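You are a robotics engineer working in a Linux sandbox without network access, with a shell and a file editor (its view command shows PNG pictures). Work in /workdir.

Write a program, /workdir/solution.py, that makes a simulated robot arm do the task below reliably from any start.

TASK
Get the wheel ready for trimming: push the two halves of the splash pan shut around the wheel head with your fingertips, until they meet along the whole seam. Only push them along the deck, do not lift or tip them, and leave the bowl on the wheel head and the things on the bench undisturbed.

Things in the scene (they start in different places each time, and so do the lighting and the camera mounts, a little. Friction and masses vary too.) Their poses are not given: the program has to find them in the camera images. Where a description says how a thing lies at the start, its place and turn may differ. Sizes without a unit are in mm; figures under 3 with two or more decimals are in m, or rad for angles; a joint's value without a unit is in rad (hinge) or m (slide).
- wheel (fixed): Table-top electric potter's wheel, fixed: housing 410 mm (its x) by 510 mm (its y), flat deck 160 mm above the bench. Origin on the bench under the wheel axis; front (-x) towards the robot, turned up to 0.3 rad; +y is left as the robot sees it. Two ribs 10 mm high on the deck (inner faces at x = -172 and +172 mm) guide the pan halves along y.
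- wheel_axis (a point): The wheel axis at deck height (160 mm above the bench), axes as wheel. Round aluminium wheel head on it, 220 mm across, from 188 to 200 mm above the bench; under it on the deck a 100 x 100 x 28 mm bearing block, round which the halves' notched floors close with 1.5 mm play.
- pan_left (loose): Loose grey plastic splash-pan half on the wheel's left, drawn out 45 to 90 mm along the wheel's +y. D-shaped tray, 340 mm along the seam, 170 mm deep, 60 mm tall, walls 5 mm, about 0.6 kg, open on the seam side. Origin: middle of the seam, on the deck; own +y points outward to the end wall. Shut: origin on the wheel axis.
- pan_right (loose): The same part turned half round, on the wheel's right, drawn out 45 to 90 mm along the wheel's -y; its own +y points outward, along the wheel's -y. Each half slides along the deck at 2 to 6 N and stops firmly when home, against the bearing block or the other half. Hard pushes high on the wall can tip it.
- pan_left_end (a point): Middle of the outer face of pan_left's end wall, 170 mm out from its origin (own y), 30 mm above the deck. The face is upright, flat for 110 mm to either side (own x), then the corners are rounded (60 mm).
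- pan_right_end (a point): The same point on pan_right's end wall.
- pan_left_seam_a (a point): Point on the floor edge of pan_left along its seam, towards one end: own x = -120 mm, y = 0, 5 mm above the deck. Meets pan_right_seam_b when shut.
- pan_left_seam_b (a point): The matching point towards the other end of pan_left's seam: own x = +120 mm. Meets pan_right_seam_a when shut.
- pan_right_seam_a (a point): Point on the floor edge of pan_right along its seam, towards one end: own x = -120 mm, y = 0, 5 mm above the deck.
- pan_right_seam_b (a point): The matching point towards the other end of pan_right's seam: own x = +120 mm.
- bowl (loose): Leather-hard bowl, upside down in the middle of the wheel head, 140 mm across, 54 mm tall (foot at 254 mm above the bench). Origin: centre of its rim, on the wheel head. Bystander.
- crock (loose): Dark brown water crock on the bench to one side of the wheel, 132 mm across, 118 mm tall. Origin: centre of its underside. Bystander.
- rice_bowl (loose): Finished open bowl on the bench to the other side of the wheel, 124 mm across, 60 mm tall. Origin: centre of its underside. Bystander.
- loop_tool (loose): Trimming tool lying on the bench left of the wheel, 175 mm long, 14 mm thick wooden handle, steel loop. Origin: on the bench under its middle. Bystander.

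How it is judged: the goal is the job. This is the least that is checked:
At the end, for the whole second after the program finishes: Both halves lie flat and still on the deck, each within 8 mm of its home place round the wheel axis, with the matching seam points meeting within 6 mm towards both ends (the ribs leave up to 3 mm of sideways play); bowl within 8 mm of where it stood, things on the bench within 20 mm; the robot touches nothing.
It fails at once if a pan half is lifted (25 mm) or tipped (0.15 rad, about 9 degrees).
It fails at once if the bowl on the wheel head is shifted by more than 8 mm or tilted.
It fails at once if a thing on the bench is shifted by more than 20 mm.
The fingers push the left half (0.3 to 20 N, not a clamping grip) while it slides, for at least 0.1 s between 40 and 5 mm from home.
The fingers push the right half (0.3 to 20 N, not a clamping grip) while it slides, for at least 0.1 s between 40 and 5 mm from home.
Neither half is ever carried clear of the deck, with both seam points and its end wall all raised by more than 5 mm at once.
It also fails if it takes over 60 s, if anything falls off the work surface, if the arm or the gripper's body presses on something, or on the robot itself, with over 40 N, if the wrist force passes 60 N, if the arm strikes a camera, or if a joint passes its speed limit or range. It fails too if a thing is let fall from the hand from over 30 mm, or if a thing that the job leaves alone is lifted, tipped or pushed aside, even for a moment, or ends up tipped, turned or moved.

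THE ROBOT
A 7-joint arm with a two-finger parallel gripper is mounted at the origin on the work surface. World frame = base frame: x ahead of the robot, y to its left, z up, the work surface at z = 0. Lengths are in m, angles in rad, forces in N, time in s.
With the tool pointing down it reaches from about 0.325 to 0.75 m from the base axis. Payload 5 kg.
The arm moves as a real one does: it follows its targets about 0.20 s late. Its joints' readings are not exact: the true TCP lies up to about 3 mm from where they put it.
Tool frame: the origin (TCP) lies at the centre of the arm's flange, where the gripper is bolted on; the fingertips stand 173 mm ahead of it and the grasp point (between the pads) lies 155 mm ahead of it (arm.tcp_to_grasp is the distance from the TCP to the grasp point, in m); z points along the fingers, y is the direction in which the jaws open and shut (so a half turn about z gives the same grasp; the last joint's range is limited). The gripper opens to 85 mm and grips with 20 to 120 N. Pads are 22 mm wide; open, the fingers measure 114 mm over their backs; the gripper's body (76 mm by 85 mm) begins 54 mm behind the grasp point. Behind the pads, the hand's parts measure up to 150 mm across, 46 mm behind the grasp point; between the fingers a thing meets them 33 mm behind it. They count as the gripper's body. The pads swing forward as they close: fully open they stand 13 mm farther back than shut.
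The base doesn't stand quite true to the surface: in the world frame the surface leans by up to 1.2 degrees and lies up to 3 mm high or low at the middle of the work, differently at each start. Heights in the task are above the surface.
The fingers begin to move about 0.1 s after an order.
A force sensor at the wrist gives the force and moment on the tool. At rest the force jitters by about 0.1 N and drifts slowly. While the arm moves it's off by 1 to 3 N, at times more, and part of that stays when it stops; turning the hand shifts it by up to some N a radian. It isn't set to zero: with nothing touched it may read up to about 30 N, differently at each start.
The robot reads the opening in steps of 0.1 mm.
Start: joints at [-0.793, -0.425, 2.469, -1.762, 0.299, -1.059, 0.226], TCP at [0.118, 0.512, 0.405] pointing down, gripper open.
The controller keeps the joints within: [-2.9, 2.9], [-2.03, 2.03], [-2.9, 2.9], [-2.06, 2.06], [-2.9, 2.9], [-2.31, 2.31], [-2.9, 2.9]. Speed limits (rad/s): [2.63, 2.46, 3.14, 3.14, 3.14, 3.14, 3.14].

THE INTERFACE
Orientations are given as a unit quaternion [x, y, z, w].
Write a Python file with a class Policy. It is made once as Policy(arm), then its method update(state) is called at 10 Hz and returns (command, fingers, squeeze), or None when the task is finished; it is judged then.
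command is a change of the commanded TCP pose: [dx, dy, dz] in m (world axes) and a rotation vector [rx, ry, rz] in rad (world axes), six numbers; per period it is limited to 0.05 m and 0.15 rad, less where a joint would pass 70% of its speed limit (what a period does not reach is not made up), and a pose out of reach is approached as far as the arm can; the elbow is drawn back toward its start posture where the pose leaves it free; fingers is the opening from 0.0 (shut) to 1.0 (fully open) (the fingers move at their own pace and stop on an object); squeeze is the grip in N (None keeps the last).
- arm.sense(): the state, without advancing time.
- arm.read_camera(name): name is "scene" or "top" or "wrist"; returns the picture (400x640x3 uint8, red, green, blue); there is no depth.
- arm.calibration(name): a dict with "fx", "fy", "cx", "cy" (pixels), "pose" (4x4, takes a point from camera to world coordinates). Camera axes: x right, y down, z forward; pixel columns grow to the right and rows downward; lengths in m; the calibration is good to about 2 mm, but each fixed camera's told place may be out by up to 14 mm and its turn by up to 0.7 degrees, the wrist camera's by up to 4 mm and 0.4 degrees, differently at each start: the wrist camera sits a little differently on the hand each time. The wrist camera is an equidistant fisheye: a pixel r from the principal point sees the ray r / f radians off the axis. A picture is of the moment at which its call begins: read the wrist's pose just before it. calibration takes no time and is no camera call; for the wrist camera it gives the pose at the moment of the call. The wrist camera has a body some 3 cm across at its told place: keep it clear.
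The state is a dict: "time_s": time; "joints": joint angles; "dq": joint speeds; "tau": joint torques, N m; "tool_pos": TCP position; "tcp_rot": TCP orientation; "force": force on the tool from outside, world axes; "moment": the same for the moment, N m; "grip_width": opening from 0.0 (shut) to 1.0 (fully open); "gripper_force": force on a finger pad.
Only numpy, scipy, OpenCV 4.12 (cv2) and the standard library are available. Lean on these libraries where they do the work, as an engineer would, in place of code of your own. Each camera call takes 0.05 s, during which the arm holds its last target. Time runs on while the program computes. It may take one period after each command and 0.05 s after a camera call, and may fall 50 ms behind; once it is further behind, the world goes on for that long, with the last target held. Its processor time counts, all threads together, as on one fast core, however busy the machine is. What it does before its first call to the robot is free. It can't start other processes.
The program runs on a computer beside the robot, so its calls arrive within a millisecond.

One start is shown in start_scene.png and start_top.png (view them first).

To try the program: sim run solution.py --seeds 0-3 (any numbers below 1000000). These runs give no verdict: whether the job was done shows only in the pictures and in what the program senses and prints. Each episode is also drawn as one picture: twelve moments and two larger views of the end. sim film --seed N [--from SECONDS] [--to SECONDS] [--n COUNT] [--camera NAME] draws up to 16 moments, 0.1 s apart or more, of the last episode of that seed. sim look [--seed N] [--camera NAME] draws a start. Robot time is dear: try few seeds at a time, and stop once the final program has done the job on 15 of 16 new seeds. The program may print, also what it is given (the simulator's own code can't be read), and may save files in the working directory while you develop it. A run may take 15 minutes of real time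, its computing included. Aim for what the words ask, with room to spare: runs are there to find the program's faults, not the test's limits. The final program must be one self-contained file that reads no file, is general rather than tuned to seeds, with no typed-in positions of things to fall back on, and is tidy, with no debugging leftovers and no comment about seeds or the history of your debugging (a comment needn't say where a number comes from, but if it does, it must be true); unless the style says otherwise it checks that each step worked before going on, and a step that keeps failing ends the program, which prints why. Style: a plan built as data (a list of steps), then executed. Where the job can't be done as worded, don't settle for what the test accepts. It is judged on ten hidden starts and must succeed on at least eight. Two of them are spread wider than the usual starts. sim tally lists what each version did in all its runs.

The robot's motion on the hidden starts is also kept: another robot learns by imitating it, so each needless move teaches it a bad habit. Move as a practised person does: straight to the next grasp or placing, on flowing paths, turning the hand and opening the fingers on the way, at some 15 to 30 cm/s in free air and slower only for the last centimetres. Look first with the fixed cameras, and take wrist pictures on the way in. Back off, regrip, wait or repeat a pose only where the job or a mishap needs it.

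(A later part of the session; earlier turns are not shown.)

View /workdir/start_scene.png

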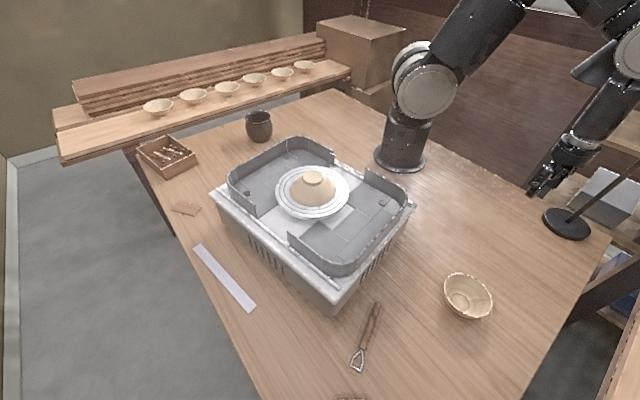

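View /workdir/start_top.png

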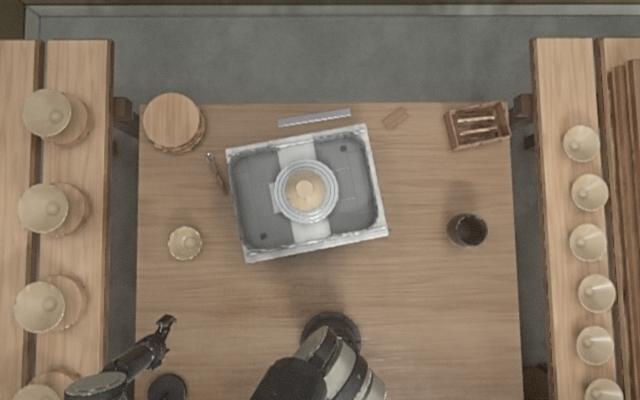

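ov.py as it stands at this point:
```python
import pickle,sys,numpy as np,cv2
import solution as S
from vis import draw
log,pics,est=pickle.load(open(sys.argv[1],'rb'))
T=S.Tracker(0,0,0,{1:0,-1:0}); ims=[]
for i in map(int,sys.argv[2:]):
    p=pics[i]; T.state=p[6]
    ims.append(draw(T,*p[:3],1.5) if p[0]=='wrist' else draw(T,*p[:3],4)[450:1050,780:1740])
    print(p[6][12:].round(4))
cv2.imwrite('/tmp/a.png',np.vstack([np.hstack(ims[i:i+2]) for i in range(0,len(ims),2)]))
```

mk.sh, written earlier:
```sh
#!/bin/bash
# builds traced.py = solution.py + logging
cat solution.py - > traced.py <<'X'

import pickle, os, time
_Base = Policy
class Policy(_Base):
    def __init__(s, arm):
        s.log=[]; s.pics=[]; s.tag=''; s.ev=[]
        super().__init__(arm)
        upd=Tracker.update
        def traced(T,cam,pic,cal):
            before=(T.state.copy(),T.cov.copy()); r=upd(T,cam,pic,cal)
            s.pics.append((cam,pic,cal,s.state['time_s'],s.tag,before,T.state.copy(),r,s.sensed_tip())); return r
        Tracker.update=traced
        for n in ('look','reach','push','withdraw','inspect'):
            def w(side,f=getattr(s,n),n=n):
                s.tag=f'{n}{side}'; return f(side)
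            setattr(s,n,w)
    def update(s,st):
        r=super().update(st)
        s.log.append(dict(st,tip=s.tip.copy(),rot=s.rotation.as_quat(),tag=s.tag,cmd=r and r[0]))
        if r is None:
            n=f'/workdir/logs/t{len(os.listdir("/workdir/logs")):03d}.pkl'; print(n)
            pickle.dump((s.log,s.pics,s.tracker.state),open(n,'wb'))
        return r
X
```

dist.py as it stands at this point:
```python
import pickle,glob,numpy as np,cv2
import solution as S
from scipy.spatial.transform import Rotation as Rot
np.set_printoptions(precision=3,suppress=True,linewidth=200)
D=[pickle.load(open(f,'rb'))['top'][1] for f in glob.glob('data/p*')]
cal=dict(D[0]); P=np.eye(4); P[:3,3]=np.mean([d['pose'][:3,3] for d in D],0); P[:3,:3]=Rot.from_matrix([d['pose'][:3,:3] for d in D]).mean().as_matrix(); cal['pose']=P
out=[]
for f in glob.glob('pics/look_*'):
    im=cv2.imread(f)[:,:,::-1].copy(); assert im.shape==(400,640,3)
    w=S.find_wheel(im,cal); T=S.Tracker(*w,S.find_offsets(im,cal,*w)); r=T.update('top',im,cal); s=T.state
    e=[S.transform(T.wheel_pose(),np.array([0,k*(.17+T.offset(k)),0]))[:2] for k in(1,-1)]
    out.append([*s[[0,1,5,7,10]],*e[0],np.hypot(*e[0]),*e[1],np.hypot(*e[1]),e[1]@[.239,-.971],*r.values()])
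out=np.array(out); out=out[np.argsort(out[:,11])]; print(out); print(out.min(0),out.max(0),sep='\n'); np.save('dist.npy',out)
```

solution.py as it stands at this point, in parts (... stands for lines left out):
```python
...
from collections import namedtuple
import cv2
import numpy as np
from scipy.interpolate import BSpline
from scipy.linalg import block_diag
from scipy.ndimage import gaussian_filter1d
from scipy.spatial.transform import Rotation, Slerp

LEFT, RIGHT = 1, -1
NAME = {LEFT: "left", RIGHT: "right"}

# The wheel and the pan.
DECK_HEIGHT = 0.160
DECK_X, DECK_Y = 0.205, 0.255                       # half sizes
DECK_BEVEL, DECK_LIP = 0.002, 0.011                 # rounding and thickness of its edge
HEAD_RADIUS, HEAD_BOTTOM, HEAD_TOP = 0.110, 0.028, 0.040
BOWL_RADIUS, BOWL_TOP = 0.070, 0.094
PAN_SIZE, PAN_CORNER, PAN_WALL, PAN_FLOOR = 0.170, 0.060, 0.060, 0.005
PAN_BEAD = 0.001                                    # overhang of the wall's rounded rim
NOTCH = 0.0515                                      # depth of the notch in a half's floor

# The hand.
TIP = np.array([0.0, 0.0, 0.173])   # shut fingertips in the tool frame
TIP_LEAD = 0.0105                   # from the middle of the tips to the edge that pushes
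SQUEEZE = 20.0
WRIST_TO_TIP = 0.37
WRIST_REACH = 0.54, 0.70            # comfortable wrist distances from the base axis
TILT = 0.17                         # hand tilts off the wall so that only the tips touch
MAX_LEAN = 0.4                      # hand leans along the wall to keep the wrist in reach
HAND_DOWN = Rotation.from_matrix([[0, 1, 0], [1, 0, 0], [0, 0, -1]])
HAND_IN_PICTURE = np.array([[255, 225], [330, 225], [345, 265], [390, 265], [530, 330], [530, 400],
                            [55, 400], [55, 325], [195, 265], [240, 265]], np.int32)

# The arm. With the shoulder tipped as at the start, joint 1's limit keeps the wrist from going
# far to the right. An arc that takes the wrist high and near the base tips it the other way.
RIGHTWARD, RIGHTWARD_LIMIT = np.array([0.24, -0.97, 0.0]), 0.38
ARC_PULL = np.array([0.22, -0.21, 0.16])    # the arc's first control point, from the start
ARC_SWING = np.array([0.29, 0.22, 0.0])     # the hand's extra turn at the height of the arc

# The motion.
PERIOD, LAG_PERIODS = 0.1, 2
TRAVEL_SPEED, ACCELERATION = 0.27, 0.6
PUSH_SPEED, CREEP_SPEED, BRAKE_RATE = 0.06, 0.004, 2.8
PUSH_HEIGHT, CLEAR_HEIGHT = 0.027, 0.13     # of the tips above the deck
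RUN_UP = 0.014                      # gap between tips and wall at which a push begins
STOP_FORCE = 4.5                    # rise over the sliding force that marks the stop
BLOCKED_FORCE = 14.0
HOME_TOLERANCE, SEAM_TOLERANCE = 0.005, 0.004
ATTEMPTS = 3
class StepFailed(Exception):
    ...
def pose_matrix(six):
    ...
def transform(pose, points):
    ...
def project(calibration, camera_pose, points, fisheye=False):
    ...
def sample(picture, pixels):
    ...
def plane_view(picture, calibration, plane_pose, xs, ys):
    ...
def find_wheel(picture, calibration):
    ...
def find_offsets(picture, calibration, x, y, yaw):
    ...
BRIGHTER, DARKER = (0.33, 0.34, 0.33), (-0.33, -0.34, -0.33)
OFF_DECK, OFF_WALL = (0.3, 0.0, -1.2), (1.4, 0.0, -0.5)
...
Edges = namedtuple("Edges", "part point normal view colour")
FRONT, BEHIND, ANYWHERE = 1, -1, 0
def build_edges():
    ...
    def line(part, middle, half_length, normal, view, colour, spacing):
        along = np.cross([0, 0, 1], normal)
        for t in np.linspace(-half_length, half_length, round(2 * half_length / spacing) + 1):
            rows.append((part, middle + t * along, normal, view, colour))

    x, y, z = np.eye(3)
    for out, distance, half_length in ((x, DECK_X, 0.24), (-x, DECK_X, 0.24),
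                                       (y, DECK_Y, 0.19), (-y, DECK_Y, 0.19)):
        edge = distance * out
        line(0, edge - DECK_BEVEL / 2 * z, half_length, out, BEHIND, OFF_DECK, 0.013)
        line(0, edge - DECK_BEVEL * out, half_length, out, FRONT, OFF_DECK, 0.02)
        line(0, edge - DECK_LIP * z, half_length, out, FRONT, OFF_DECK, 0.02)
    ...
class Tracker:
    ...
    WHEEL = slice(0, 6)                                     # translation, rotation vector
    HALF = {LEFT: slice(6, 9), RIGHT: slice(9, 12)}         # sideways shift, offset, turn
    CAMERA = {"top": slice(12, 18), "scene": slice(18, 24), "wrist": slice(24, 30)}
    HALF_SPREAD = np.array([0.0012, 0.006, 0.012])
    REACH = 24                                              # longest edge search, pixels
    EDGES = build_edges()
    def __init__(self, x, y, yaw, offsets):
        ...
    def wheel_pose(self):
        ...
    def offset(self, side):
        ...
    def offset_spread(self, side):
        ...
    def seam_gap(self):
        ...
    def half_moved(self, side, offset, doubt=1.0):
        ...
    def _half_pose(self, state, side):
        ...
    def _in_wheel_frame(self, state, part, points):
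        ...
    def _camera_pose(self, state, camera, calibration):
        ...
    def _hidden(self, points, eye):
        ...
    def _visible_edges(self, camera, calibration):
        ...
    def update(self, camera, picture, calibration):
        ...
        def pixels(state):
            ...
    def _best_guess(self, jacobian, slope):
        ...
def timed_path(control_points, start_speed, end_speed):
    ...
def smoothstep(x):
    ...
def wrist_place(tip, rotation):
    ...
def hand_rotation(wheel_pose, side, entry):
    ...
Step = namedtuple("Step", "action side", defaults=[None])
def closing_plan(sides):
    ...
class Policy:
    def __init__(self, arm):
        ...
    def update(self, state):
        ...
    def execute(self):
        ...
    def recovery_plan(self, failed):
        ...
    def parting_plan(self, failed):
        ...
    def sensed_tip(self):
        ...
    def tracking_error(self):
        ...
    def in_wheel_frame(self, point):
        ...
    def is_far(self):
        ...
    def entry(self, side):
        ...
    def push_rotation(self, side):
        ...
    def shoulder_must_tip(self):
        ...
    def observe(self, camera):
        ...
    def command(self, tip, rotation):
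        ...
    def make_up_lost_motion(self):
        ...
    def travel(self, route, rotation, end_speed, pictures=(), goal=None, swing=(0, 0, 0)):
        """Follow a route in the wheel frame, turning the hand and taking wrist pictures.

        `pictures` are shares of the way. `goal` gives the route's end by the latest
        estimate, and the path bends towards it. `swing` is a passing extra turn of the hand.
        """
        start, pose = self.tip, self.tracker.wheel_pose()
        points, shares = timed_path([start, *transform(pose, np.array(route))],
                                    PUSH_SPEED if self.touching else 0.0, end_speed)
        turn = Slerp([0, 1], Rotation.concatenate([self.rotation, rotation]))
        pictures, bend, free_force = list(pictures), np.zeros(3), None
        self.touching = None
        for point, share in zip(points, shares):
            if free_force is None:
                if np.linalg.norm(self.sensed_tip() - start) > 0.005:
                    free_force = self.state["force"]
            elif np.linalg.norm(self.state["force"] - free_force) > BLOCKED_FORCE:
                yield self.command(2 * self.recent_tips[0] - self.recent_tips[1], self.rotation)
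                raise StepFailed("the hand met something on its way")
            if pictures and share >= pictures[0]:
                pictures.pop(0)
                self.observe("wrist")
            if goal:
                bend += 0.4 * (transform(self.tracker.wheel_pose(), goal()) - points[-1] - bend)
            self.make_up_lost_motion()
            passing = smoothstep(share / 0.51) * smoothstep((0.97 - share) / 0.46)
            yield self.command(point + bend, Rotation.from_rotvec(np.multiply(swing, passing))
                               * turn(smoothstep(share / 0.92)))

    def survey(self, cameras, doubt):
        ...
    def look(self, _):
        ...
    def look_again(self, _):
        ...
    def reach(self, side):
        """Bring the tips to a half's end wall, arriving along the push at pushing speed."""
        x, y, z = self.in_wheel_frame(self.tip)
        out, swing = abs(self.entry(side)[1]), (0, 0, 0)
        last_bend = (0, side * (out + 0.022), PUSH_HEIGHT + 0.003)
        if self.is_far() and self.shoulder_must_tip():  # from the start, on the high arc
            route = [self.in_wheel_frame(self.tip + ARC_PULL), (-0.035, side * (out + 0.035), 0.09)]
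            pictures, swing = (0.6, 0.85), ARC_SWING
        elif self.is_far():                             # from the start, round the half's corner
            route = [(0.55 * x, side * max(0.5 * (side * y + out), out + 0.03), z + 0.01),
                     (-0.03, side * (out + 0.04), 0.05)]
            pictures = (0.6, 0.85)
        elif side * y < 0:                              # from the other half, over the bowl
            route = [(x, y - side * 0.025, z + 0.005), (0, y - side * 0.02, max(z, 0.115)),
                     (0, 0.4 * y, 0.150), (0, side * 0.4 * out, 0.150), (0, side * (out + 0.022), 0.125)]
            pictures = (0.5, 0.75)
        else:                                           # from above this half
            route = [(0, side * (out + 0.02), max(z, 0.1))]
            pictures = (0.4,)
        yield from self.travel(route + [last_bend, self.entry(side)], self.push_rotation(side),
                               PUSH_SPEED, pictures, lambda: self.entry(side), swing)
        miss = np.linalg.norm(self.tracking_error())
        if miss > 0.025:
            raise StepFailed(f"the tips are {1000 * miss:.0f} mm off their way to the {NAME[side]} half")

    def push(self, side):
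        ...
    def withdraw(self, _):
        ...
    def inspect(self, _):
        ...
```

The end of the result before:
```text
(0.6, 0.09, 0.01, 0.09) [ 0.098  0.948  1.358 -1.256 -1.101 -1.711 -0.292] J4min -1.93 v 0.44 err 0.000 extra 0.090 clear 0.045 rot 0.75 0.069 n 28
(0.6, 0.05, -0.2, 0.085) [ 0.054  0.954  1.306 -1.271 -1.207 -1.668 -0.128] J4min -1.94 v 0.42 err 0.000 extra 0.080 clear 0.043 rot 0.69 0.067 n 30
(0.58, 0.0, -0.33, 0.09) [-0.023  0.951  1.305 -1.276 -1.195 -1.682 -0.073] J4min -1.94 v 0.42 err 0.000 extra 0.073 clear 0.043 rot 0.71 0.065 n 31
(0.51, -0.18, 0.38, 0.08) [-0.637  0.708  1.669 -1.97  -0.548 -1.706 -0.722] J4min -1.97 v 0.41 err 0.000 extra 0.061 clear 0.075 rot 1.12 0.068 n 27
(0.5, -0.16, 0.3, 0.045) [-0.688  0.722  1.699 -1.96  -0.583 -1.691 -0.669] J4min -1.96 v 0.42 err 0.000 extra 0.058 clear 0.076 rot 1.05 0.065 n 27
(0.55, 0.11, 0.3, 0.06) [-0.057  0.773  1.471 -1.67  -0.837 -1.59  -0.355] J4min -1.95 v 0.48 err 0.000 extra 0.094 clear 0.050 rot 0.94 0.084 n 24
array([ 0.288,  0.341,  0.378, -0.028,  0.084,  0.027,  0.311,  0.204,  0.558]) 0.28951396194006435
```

```bash
cd /workdir; sed -i 's/\[0.22, -0.21, 0.16\]/[0.17, -0.17, 0.15]/; s/\[0.29, 0.22, 0.0\]/[0.31, 0.20, 0.0]/; s/(-0.035, side \* (out + 0.035), 0.09)/(-0.03, side * (out + 0.03), 0.085)/; s/smoothstep(share \/ 0.51) \* smoothstep((0.97 - share) \/ 0.46)/smoothstep(share \/ 0.56) * smoothstep((0.97 - share) \/ 0.41)/' solution.py; sed -i 's/body<.004/body<.001/' dry.py; OMP_NUM_THREADS=1 OPENBLAS_NUM_THREADS=1 python3 dry.py | grep -v '^ '; cat > scan.py <<'E'
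import solution as S,replay,glob
for bev,lip in((.002,.011),(.002,.014),(.001,.012),(.003,.012),(.004,.012),(.004,.014),(.001,.009)):
    S.DECK_BEVEL,S.DECK_LIP=bev,lip; S.Tracker.EDGES=S.build_edges(); print(bev,lip)
    for f in sorted(glob.glob('logs/t*')): replay.replay(f,show=False)
E
OMP_NUM_THREADS=1 python3 scan.py; python3 ov.py logs/t004.pkl 2 3 4 7 >/dev/null
```

View /tmp/a.png

```text
usual 0 flagged of 122
wide 4 flagged of 120
* [ 0.61  0.18 -0.28  0.07  0.06] g0.006 t 14.6 fam 1 J1 -2.56 J2max -0.34 J4 -1.76 -0.37 J5 0.48 J6 -1.59 v 0.33 loss 2 wall 30 body 2 bowl 46 elbow z 0.52 
* [ 0.61  0.18 -0.28  0.07  0.06] g0.02 t 14.6 fam 1 J1 -2.55 J2max -0.34 J4 -1.76 -0.37 J5 0.48 J6 -1.59 v 0.33 loss 2 wall 30 body 2 bowl 46 elbow z 0.52 
* [ 0.6  -0.16  0.35  0.06  0.07] g0.006 t 14.7 fam 2 J1 -1.40 J2max 1.33 J4 -1.99 -0.45 J5 1.32 J6 -1.95 v 0.70 loss 24 wall 12 body 2 bowl 49 elbow z 0.38 
* [ 0.6  -0.16  0.35  0.06  0.07] g0.02 t 14.7 fam 2 J1 -1.38 J2max 1.29 J4 -1.99 -0.45 J5 1.32 J6 -1.95 v 0.70 loss 27 wall 12 body 2 bowl 49 elbow z 0.40 
0.002 0.011
logs/t001.pkl pred/pic err L,R [-4.2 -3.6 -0.2 -3.2] left in crossing -0.9 final [ 1.  -1.  -1.7  2.4] gap 0.5
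logs/t002.pkl pred/pic err L,R [-5.  -3.5  0.2  0.7] left in crossing -0.6 final [ 0.4 -0.1 -2.7  0.4] gap 0.7
logs/t003.pkl pred/pic err L,R [-3.9 -3.1  0.1  1.4] left in crossing -0.9 final [ 0.2 -0.7 -2.8 -4.7] gap -0.3
logs/t004.pkl pred/pic err L,R [-0.8 -2.8  0.7  1.7] left in crossing -1.5 final [ 0.2 -0.4 -0.8 -0.8] gap -0.2
0.002 0.014
logs/t001.pkl pred/pic err L,R [-2.9 -3.  -1.1 -4.4] left in crossing -0.8 final [ 1.6 -1.2 -2.2  3.6] gap 1.2
logs/t002.pkl pred/pic err L,R [-3.5 -3.  -0.5  0.6] left in crossing -0.6 final [ 0.8 -0.1 -2.1  1. ] gap 1.0
logs/t003.pkl pred/pic err L,R [-1.3 -3.  -1.   1.2] left in crossing -0.9 final [ 0.7 -0.8 -3.  -4.3] gap 0.1
logs/t004.pkl pred/pic err L,R [ 0.6 -2.8  0.2  1.7] left in crossing -1.3 final [ 0.5 -0.5 -0.7 -0.6] gap 0.1
0.001 0.012
logs/t001.pkl pred/pic err L,R [-2.6 -3.  -1.3  1.3] left in crossing -0.8 final [ 1.3 -1.1 -1.8  3.5] gap 0.8
logs/t002.pkl pred/pic err L,R [-4.2 -2.7 -0.3  0.8] left in crossing -0.3 final [ 0.6  0.  -2.4  0.4] gap 0.9
logs/t003.pkl pred/pic err L,R [-2.6 -2.4 -0.9  1.3] left in crossing -0.5 final [ 0.5 -0.7 -2.8 -4.4] gap -0.0
logs/t004.pkl pred/pic err L,R [-0.6 -2.2  0.1  1.7] left in crossing -1.1 final [ 0.3 -0.3 -0.8 -1. ] gap -0.0
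0.003 0.012
logs/t001.pkl pred/pic err L,R [-4.7 -2.7  2.   1.7] left in crossing -1.5 final [ 1.1 -1.2 -1.6  3.9] gap 0.5
logs/t002.pkl pred/pic err L,R [-4.6 -3.7  0.5  0.6] left in crossing -1.1 final [ 0.4 -0.1 -2.1  1.1] gap 0.7
logs/t003.pkl pred/pic err L,R [-3.2 -3.9  0.4  1.2] left in crossing -1.8 final [ 0.3 -0.8 -3.4 -4.8] gap -0.4
logs/t004.pkl pred/pic err L,R [-0.1 -1.6  0.1  1.2] left in crossing -1.1 final [ 0.5 -0.6 -1.1 -1.4] gap -0.1
0.004 0.012
logs/t001.pkl pred/pic err L,R [-4.5 -5.3  0.8  1.3] left in crossing -1.7 final [ 1.1 -1.3 -2.7  2.4] gap 0.4
logs/t002.pkl pred/pic err L,R [-4.5 -4.9  0.7  0.5] left in crossing -1.8 final [ 0.4 -0.2 -2.   0.8] gap 0.5
logs/t003.pkl pred/pic err L,R [-3.5 -4.7  1.2  1.2] left in crossing -3.3 final [ 0.4 -0.9 -3.5 -4.1] gap -0.4
logs/t004.pkl pred/pic err L,R [-0.2 -1.5  0.4  1.1] left in crossing -1.2 final [ 0.6 -0.7 -1.2 -1.6] gap -0.0
0.004 0.014
logs/t001.pkl pred/pic err L,R [-2.8 -4.4  0.3 -4.5] left in crossing -1.2 final [ 1.6 -1.3 -2.7  2.6] gap 0.9
logs/t002.pkl pred/pic err L,R [-3.6 -1.5 -0.7  0.2] left in crossing -0.4 final [ 0.8 -0.9 -2.   0.2] gap 0.2
logs/t003.pkl pred/pic err L,R [-1.5 -4.5  0.4  1.2] left in crossing -3.2 final [ 0.8 -0.9 -3.2 -3.7] gap -0.1
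logs/t004.pkl pred/pic err L,R [ 0.5 -1.1  0.1  1. ] left in crossing -1.0 final [ 0.8 -0.7 -1.1 -1.7] gap 0.2
0.001 0.009
logs/t001.pkl pred/pic err L,R [-4.2 -3.8  2.8 -3.7] left in crossing -1.9 final [ 1.3 -1.2  0.4  7.4] gap 1.0
logs/t002.pkl pred/pic err L,R [-4.7 -3.7  0.2  1. ] left in crossing -0.6 final [ 0.5 -0.  -2.   1.1] gap 0.9
logs/t003.pkl pred/pic err L,R [-1.6 -3.3 -0.9  1.3] left in crossing -0.9 final [ 0.  -0.7 -2.4 -3.9] gap -0.5
logs/t004.pkl pred/pic err L,R [-1.4 -2.6  0.5  1.8] left in crossing -1.4 final [-0.  -0.3 -0.7 -1. ] gap -0.3
```

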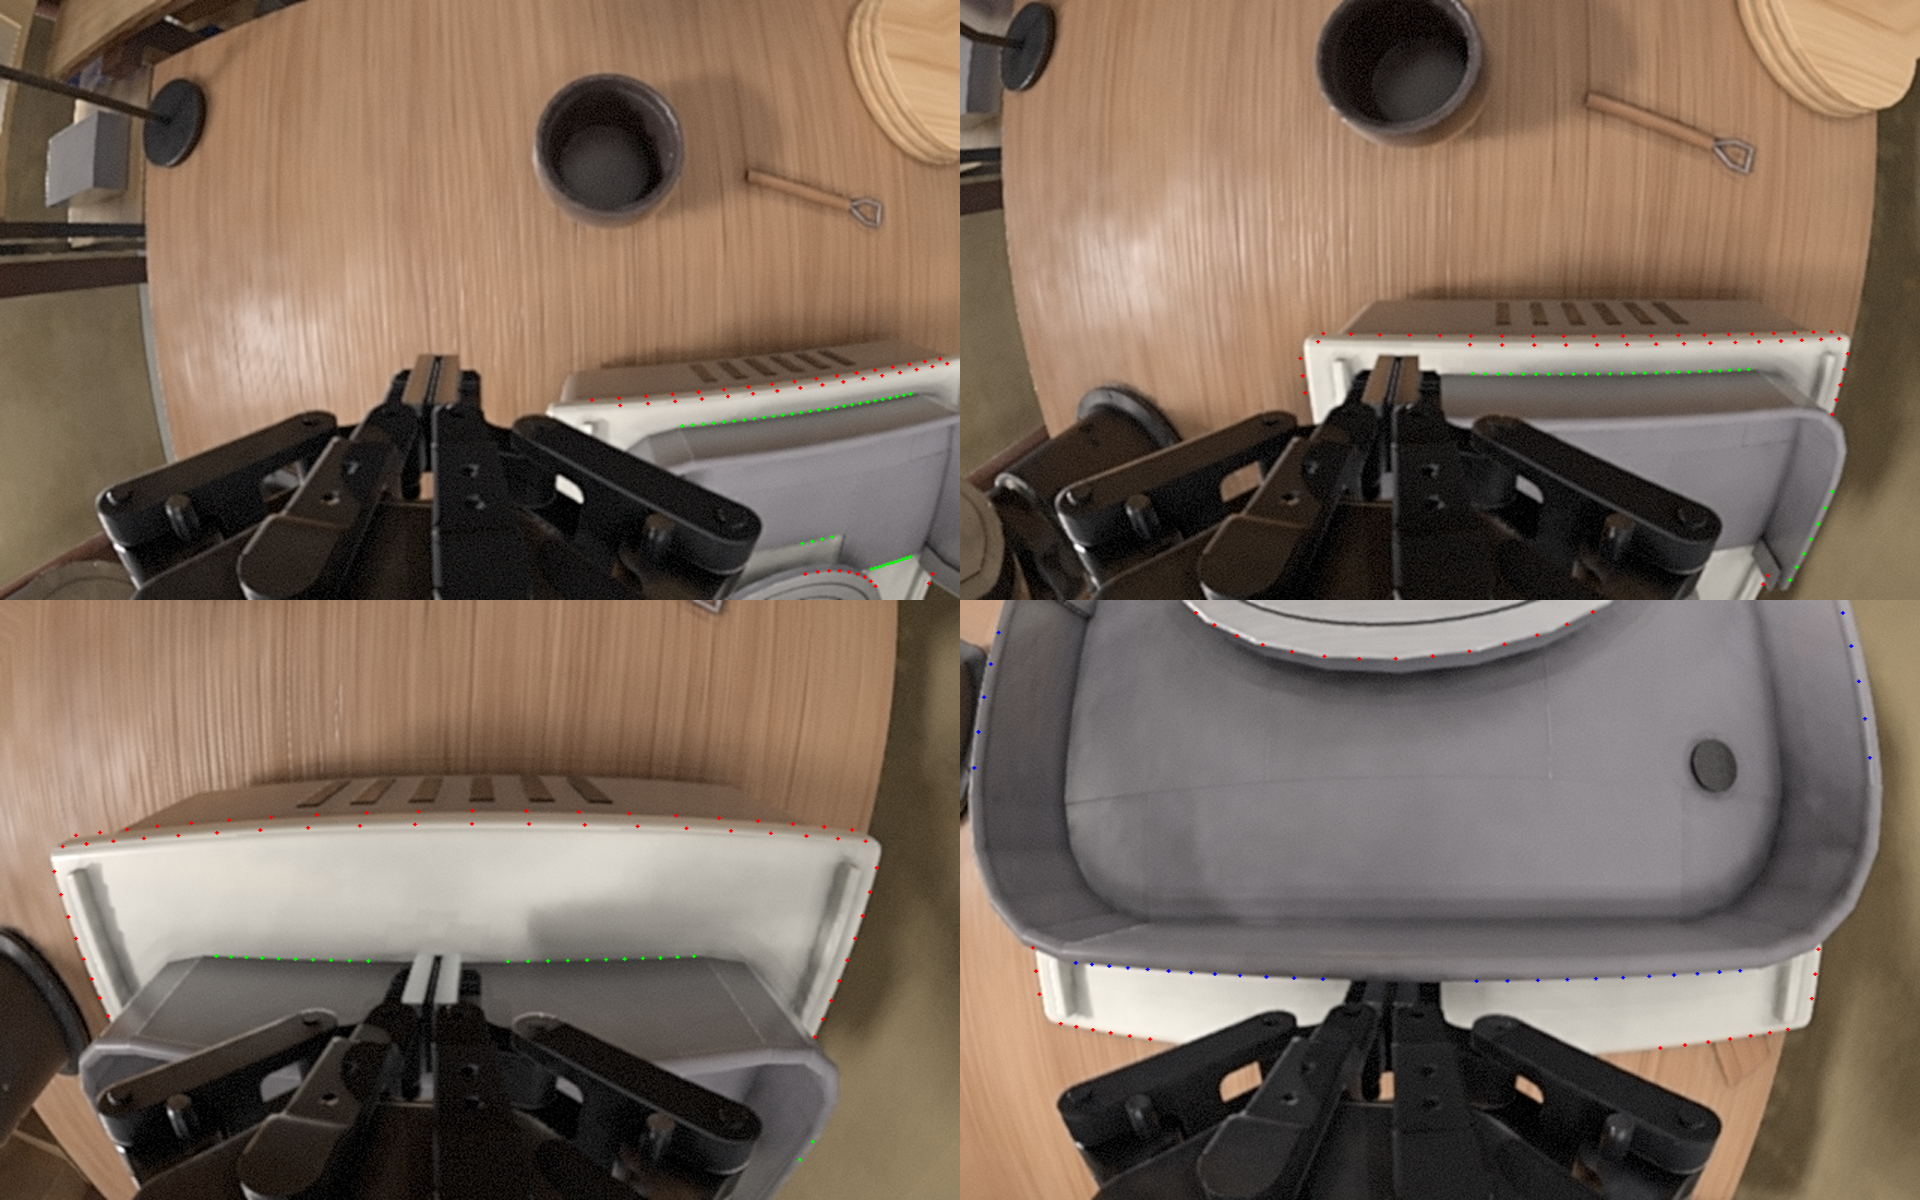

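```bash
cd /workdir; python3 - <<'E'
s=open('solution.py').read()
s=s.replace("""        line(0, edge - DECK_BEVEL / 2 * z, half_length, out, BEHIND, OFF_DECK, 0.013)
        line(0, edge - DECK_BEVEL * out, half_length, out, FRONT, OFF_DECK, 0.02)
""","""        line(0, edge - DECK_BEVEL * z, half_length, out, ANYWHERE, OFF_DECK, 0.015)
""")
open('solution.py','w').write(s)
E
cat > scan.py <<'E'
import solution as S,replay,glob
for bev,lip,bead in((.001,.012,.0015),(.002,.012,.0015),(.002,.014,.0015),(.003,.014,.0015),(.003,.014,.002)):
    S.DECK_BEVEL,S.DECK_LIP,S.PAN_BEAD=bev,lip,bead; S.Tracker.EDGES=S.build_edges(); print(bev,lip,bead)
    for f in sorted(glob.glob('logs/t*')): replay.replay(f,show=False)
E
OMP_NUM_THREADS=1 python3 scan.py
```

```text
0.001 0.012 0.0015
logs/t001.pkl pred/pic err L,R [-3.  -2.4 -1.1  0.7] left in crossing -0.9 final [ 1.4 -1.7 -1.1  5.1] gap 0.5
logs/t002.pkl pred/pic err L,R [-3.9 -1.5 -0.   0.1] left in crossing -0.8 final [ 0.7 -0.1 -1.8  0.5] gap 0.9
logs/t003.pkl pred/pic err L,R [-0.6 -2.  -1.4  0.7] left in crossing -0.9 final [ 0.7 -1.3 -1.9 -3.9] gap -0.3
logs/t004.pkl pred/pic err L,R [ 0.1 -1.1 -0.1  0.8] left in crossing -0.9 final [ 0.2 -1.1 -0.3 -1.3] gap -0.8
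0.002 0.012 0.0015
logs/t001.pkl pred/pic err L,R [-3.5 -3.7  0.5  0.9] left in crossing -1.3 final [ 1.5 -1.8 -0.8  6. ] gap 0.5
logs/t002.pkl pred/pic err L,R [-3.7 -1.7 -0.3 -0.2] left in crossing -0.9 final [ 0.9 -1.4 -1.4  1.8] gap -0.1
logs/t003.pkl pred/pic err L,R [-0.3 -0.1 -1.5  0.3] left in crossing -0.7 final [ 0.8 -1.4 -1.5 -4.6] gap -0.2
logs/t004.pkl pred/pic err L,R [ 0.2 -0.5  0.2  0.5] left in crossing -1.4 final [ 0.3 -1.3 -0.3 -1.2] gap -0.9
0.002 0.014 0.0015
logs/t001.pkl pred/pic err L,R [-2.3 -1.2 -1.   0.5] left in crossing -1.0 final [ 1.8 -1.8 -1.4  3.3] gap 0.6
logs/t002.pkl pred/pic err L,R [-3.3 -0.9 -0.8 -0.3] left in crossing -0.7 final [ 1.1 -1.4 -1.5  1.2] gap -0.0
logs/t003.pkl pred/pic err L,R [-0.8 -0.8 -1.2  0.4] left in crossing -0.9 final [ 1.2 -1.4 -1.9 -3.9] gap 0.0
logs/t004.pkl pred/pic err L,R [ 0.8 -1.2 -0.6  0.5] left in crossing -1.2 final [ 0.3 -1.2 -0.5 -1. ] gap -0.9
0.003 0.014 0.0015
logs/t001.pkl pred/pic err L,R [-2.6 -3.7  1.2  0.9] left in crossing -1.4 final [ 2.  -1.9 -1.5  4.9] gap 0.8
logs/t002.pkl pred/pic err L,R [-3.2 -0.6 -0.5 -0.7] left in crossing -0.8 final [ 1.2 -1.6 -1.6  2.3] gap 0.1
logs/t003.pkl pred/pic err L,R [-0.3 -0.4 -0.9  0.3] left in crossing -1.1 final [ 1.4 -1.6 -1.7 -3.1] gap -0.0
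logs/t004.pkl pred/pic err L,R [ 1.3 -0.8 -0.8  0.3] left in crossing -1.2 final [ 0.3 -1.4 -0.6 -0.9] gap -1.0
0.003 0.014 0.002
logs/t001.pkl pred/pic err L,R [-2.6 -3.8  1.2  0.4] left in crossing -1.6 final [ 1.8 -2.4 -1.3  4.6] gap 0.1
logs/t002.pkl pred/pic err L,R [-3.3 -0.6 -0.5 -1.2] left in crossing -1.3 final [ 1.  -2.1 -1.2  2. ] gap -0.7
logs/t003.pkl pred/pic err L,R [-0.3 -0.4 -1.1 -0.2] left in crossing -1.7 final [ 1.2 -2.1 -1.2 -3.2] gap -0.6
logs/t004.pkl pred/pic err L,R [ 1.3 -0.9 -0.9 -0.3] left in crossing -1.4 final [ 0.1 -1.9 -0.4 -0.6] gap -1.8
```

```bash
cd /workdir; sed -i 's/DECK_LIP = 0.002, 0.011/DECK_LIP = 0.002, 0.014/; s/PAN_BEAD = 0.001 /PAN_BEAD = 0.0015/' solution.py; ./mk.sh; python3 - <<'E'
import re
s=open('dist.py').read().replace("*r.values()])","int(f[10:-4])])").replace("print(out); print(out.min(0),out.max(0),sep='\\n'); np.save('dist.npy',out)","print(out[-3:]); print(out[np.argsort(out[:,7])][[0,1,-2,-1]])")
exec(s)
E
md5sum pics/look_*.png > /tmp/md5
```

```text
[[ 0.577 -0.143  0.051  0.08   0.055  0.564  0.106  0.574  0.589 -0.368  0.694  0.498 53.   ]
 [ 0.539 -0.128  0.264  0.081  0.076  0.474  0.114  0.487  0.604 -0.366  0.706  0.5   30.   ]
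 [ 0.568 -0.133  0.11   0.072  0.086  0.541  0.108  0.552  0.596 -0.387  0.711  0.518 15.   ]]
[[ 0.539 -0.128  0.264  0.081  0.076  0.474  0.114  0.487  0.604 -0.366  0.706  0.5   30.   ]
 [ 0.551 -0.088  0.308  0.052  0.063  0.484  0.124  0.499  0.622 -0.31   0.695  0.45  36.   ]
 [ 0.597 -0.001 -0.297  0.066  0.056  0.666  0.225  0.703  0.531 -0.217  0.574  0.337 13.   ]
 [ 0.582  0.086 -0.159  0.08   0.084  0.622  0.332  0.705  0.542 -0.165  0.566  0.29  26.   ]]
```

```bash
cd /workdir; for s in 111 112 113 114 115 124 125 126 128 129 130; do f=$(sim look --seed $s --camera top | cut -d' ' -f2); echo $s $(grep $(md5sum $f | cut -c1-32) /tmp/md5); done
```

```text
111 b35bf50a4e0f4a41187ccdfff344b8db pics/look_12.png
112 453fe1612fa388697f0995dda452ec49 pics/look_13.png
113 6097f663b2e74fe6c69adf764e9b3a67 pics/look_14.png
114 68add97059abefb15cff1c430937e15f pics/look_15.png
115 0effc3d55ae7348c883d067f4b87fb10 pics/look_16.png
124 9db50097cde329fcd91679556fd00139 pics/look_25.png
125 272e7fe2374897cc51963a772c74e68f pics/look_26.png
126 a748463dcca635c047fd7d22de94669b pics/look_27.png
128 4cae1133d8a486d3824d562230b3d7c2 pics/look_29.png
129 7a0ea42c52c170c17cc5ddde77addd98 pics/look_30.png
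130 868e5032dfc794e1786be2b223cb13df pics/look_31.png
```

```bash
cd /workdir; cat > summ.py <<'E'
import pickle,sys,numpy as np
from scipy.spatial.transform import Rotation as Rot
import solution as S
np.set_printoptions(precision=1,suppress=True,linewidth=220)
for f in sys.argv[1:]:
    log,pics,est=pickle.load(open(f,'rb')); W=np.linalg.inv(S.pose_matrix(est[:6])); Q=np.array([l['joints'] for l in log])
    tips=S.transform(W,np.array([l['tool_pos']+Rot.from_quat(l['tcp_rot']).apply(S.TIP) for l in log])); F=np.array([l['force']-log[0]['force'] for l in log]); tags=np.array([l['tag'] for l in log])
    o=f'{f[5:9]} wheel {est[[0,1,5]]*1e3} J1 {Q[:,0].min():.2f} J4 {Q[:,3].min():.2f} {Q[:,3].max():.2f} Ftravel {np.linalg.norm(F[[t.startswith("reach") and tags[max(i-3,0)]==t for i,t in enumerate(tags)]],axis=1).max():.1f} track {max(np.linalg.norm(S.transform(W,log[i-3]["tip"])-tips[i]) for i in range(3,len(log)))*1e3:.0f}'
    for s in(1,-1):
        I=np.where(tags==f'push{s}')[0]; e=I[-1]; l=log[e]; k=e-4; dF=l['force']-log[k]['force']; dM=l['moment']-log[k]['moment']; z=Rot.from_quat(l['tcp_rot']).apply([0,0,1]); c=np.cross(z,dF)
        p=[p for p in pics if p[4]==f'push{s}']; err=(p[0][6][7 if s==1 else 10]-(s*(S.transform(W,p[0][8])[1]-tips[e,1])-.0015))*1e3 if p else np.nan
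        o+=f' | {len(I)/10}s stop {tips[e]*1e3} lean {np.arcsin((W[:3,:3]@z)[0]):.2f} lever {dM@c/(c@c)*1e3:.0f} picerr {err:.1f}'
    print(o,'| final',est[[7,10,8,11]]*1e3)
E
sim run traced.py --seeds 1,112,114,125,129; python3 summ.py $(ls logs/t* | tail -5)
```

```text
seed 1: ran (15.17 s, 0.12 s of it while the program computed)
  peaks (forces smoothed over 0.04 s; joint_speed as a share of its limit): {'wrist_N': 9.31, 'joint_speed': 0.49}
  printed:
    pan shut, seam gap measured at 0.0 mm
    /workdir/logs/t007.pkl
seed 112: ran (14.26 s, 0.11 s of it while the program computed)
  peaks (forces smoothed over 0.04 s; joint_speed as a share of its limit): {'wrist_N': 11.78, 'joint_speed': 0.48}
  printed:
    pan shut, seam gap measured at 0.0 mm
    /workdir/logs/t008.pkl
seed 114: ran (15.06 s, 0.11 s of it while the program computed)
  peaks (forces smoothed over 0.04 s; joint_speed as a share of its limit): {'wrist_N': 9.37, 'joint_speed': 0.49}
  printed:
    pan shut, seam gap measured at 0.0 mm
    /workdir/logs/t005.pkl
seed 125: ran (14.96 s, 0.11 s of it while the program computed)
  peaks (forces smoothed over 0.04 s; joint_speed as a share of its limit): {'wrist_N': 9.61, 'joint_speed': 0.31}
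  printed:
    pan shut, seam gap measured at 0.0 mm
    /workdir/logs/t006.pkl
seed 129: ran (14.75 s, 0.1 s of it while the program computed)
  peaks (forces smoothed over 0.04 s; joint_speed as a share of its limit): {'wrist_N': 9.09, 'joint_speed': 0.47}
  printed:
    pan shut, seam gap measured at 0.0 mm
    /workdir/logs/t009.pkl
seed 1 drawn, picture: /workdir/pics/film_25_1.png
seed 112 drawn, picture: /workdir/pics/film_25_112.png
seed 114 drawn, picture: /workdir/pics/film_25_114.png
seed 125 drawn, picture: /workdir/pics/film_25_125.png
seed 129 drawn, picture: /workdir/pics/film_25_129.png
5 run
t005 wheel [ 555.3 -120.8  125.7] J1 -1.40 J4 -1.96 -1.13 Ftravel 3.6 track 14 | 3.4s stop [ -1.5 179.9  29.3] lean -0.04 lever 185 picerr -1.1 | 3.1s stop [   1.3 -178.9   26.3] lean 0.22 lever 197 picerr 0.7 | final [-0.6 -1.3  5.3 -0.9]
t006 wheel [ 565.6   92.5 -190.3] J1 -2.79 J4 -1.76 -1.00 Ftravel 2.4 track 14 | 3.4s stop [ -0.4 179.7  27.2] lean 0.20 lever 191 picerr -0.8 | 3.2s stop [   0.  -177.8   26.5] lean -0.02 lever 200 picerr 0.2 | final [ 1.2 -1.3 -1.6 -2.1]
t007 wheel [557.3  51.8 272.3] J1 -1.06 J4 -1.94 -1.13 Ftravel 4.1 track 15 | 4.0s stop [ -0.1 177.1  29.1] lean 0.01 lever 186 picerr -4.0 | 2.9s stop [  -0.6 -181.9   26.7] lean 0.06 lever 196 picerr 1.9 | final [-1.3 -9.5  0.4  5.1]
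t008 wheel [ 583.7    1.8 -288.6] J1 -1.46 J4 -1.92 -1.23 Ftravel 3.4 track 16 | 3.0s stop [  0.6 176.6  28. ] lean 0.18 lever 192 picerr 0.6 | 2.5s stop [  -0.  -180.9   26.2] lean -0.00 lever 183 picerr 0.8 | final [ 0.3 -1.4 -0.5  4. ]
t009 wheel [ 543.9 -108.3  240.5] J1 -1.42 J4 -1.94 -1.16 Ftravel 3.6 track 13 | 3.3s stop [ -2.1 180.   28. ] lean -0.14 lever 194 picerr -0.5 | 3.1s stop [   1.  -178.8   26.8] lean 0.27 lever 189 picerr 0.3 | final [ 0.9 -1.7 -4.  -1.4]
```

```bash
cd /workdir; python3 replay.py logs/t007.pkl; python3 ov.py logs/t007.pkl 3 4 7 8 9 10 >/dev/null
```

View /tmp/a.png

```text
 0.0 top   lookNone    308 [140, 67, 46] [552.3  64.6 158.5   7.6   5.7 269.5  -0.1  60.1   5.3   0.   90.8   5.1] [0. 0. 0. 0. 0. 0.] 
 0.0 scene lookNone    304 [100, 45, 31] [559.4  56.1 157.3  14.5   5.3 267.1   0.   61.1   6.2   0.3  90.3   4.3] [0. 0. 0. 0. 0. 0.] 
 1.5 wrist reach1      58 [9, 27, 0] [559.8  54.3 156.7  14.6   6.7 267.8   0.   61.1   7.    0.3  90.3   4. ] [-0.2 -0.3 -0.6 -0.2  1.   0.8] 
 2.1 wrist reach1      57 [14, 12, 0] [556.2  52.1 156.4  12.7   7.5 268.2  -0.   61.1   6.5   0.3  90.3   3.8] [ 1.  -0.8 -1.4  0.4  2.3  1.1] 
 3.5 wrist push1       82 [24, 20, 0] [555.8  51.4 156.3  11.9   9.1 269.3  -0.   30.9  16.4   0.3  90.3   3.1] [ 1.2 -0.3 -1.3  0.4  1.2  3.1] truth 35.0 pred 32.5
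 8.2 wrist reach-1     106 [21, 8, 13] [557.1  52.5 155.5  10.1  12.8 270.6   0.5  -4.1  -5.    0.2  91.    3.5] [ 0.1 -1.9 -1.6  5.7  0.9  2.5] 
 8.8 wrist reach-1     118 [33, 5, 26] [557.6  52.  155.2   9.1  12.6 271.2   0.5  -4.3  -3.8   0.1  90.7   4.9] [-0.2 -2.5 -0.8  5.4  1.2  2.2] 
11.2 wrist push-1      59 [16, 0, 27] [557.3  52.1 155.2   8.6  12.9 270.7   0.5  -4.2  -3.7  -0.2  32.3  -8. ] [-0.  -2.8 -0.7  5.6  0.6  1.8] truth 29.9 pred 32.9
13.7 wrist inspectNone 97 [43, 0, 27] [557.3  52.  155.2   8.   12.7 271.1   0.1  -4.2  -0.1   0.6  -9.4   5.9] [-0.5 -3.  -0.4  6.4  0.1  2.4] 
13.7 scene inspectNone 267 [148, 34, 23] [557.4  52.3 155.2   7.2  12.3 271.7   0.4  -0.4  -1.7   0.8  -9.3   6. ] [-0.3 -3.  -0.5  6.9  0.2  1.9] 
13.7 top   inspectNone 260 [158, 37, 12] [557.4  52.1 155.2   7.8  12.2 271.7  -0.2  -1.3   0.2   0.6  -9.4   5.8] [-0.4 -3.  -0.4  7.   0.3  2. ] 
logs/t007.pkl pred/pic err L,R [-2.4 -4.   3.   2.5] left in crossing -4.3 final [-1.3 -9.4  0.2  5.8] gap -10.0
```

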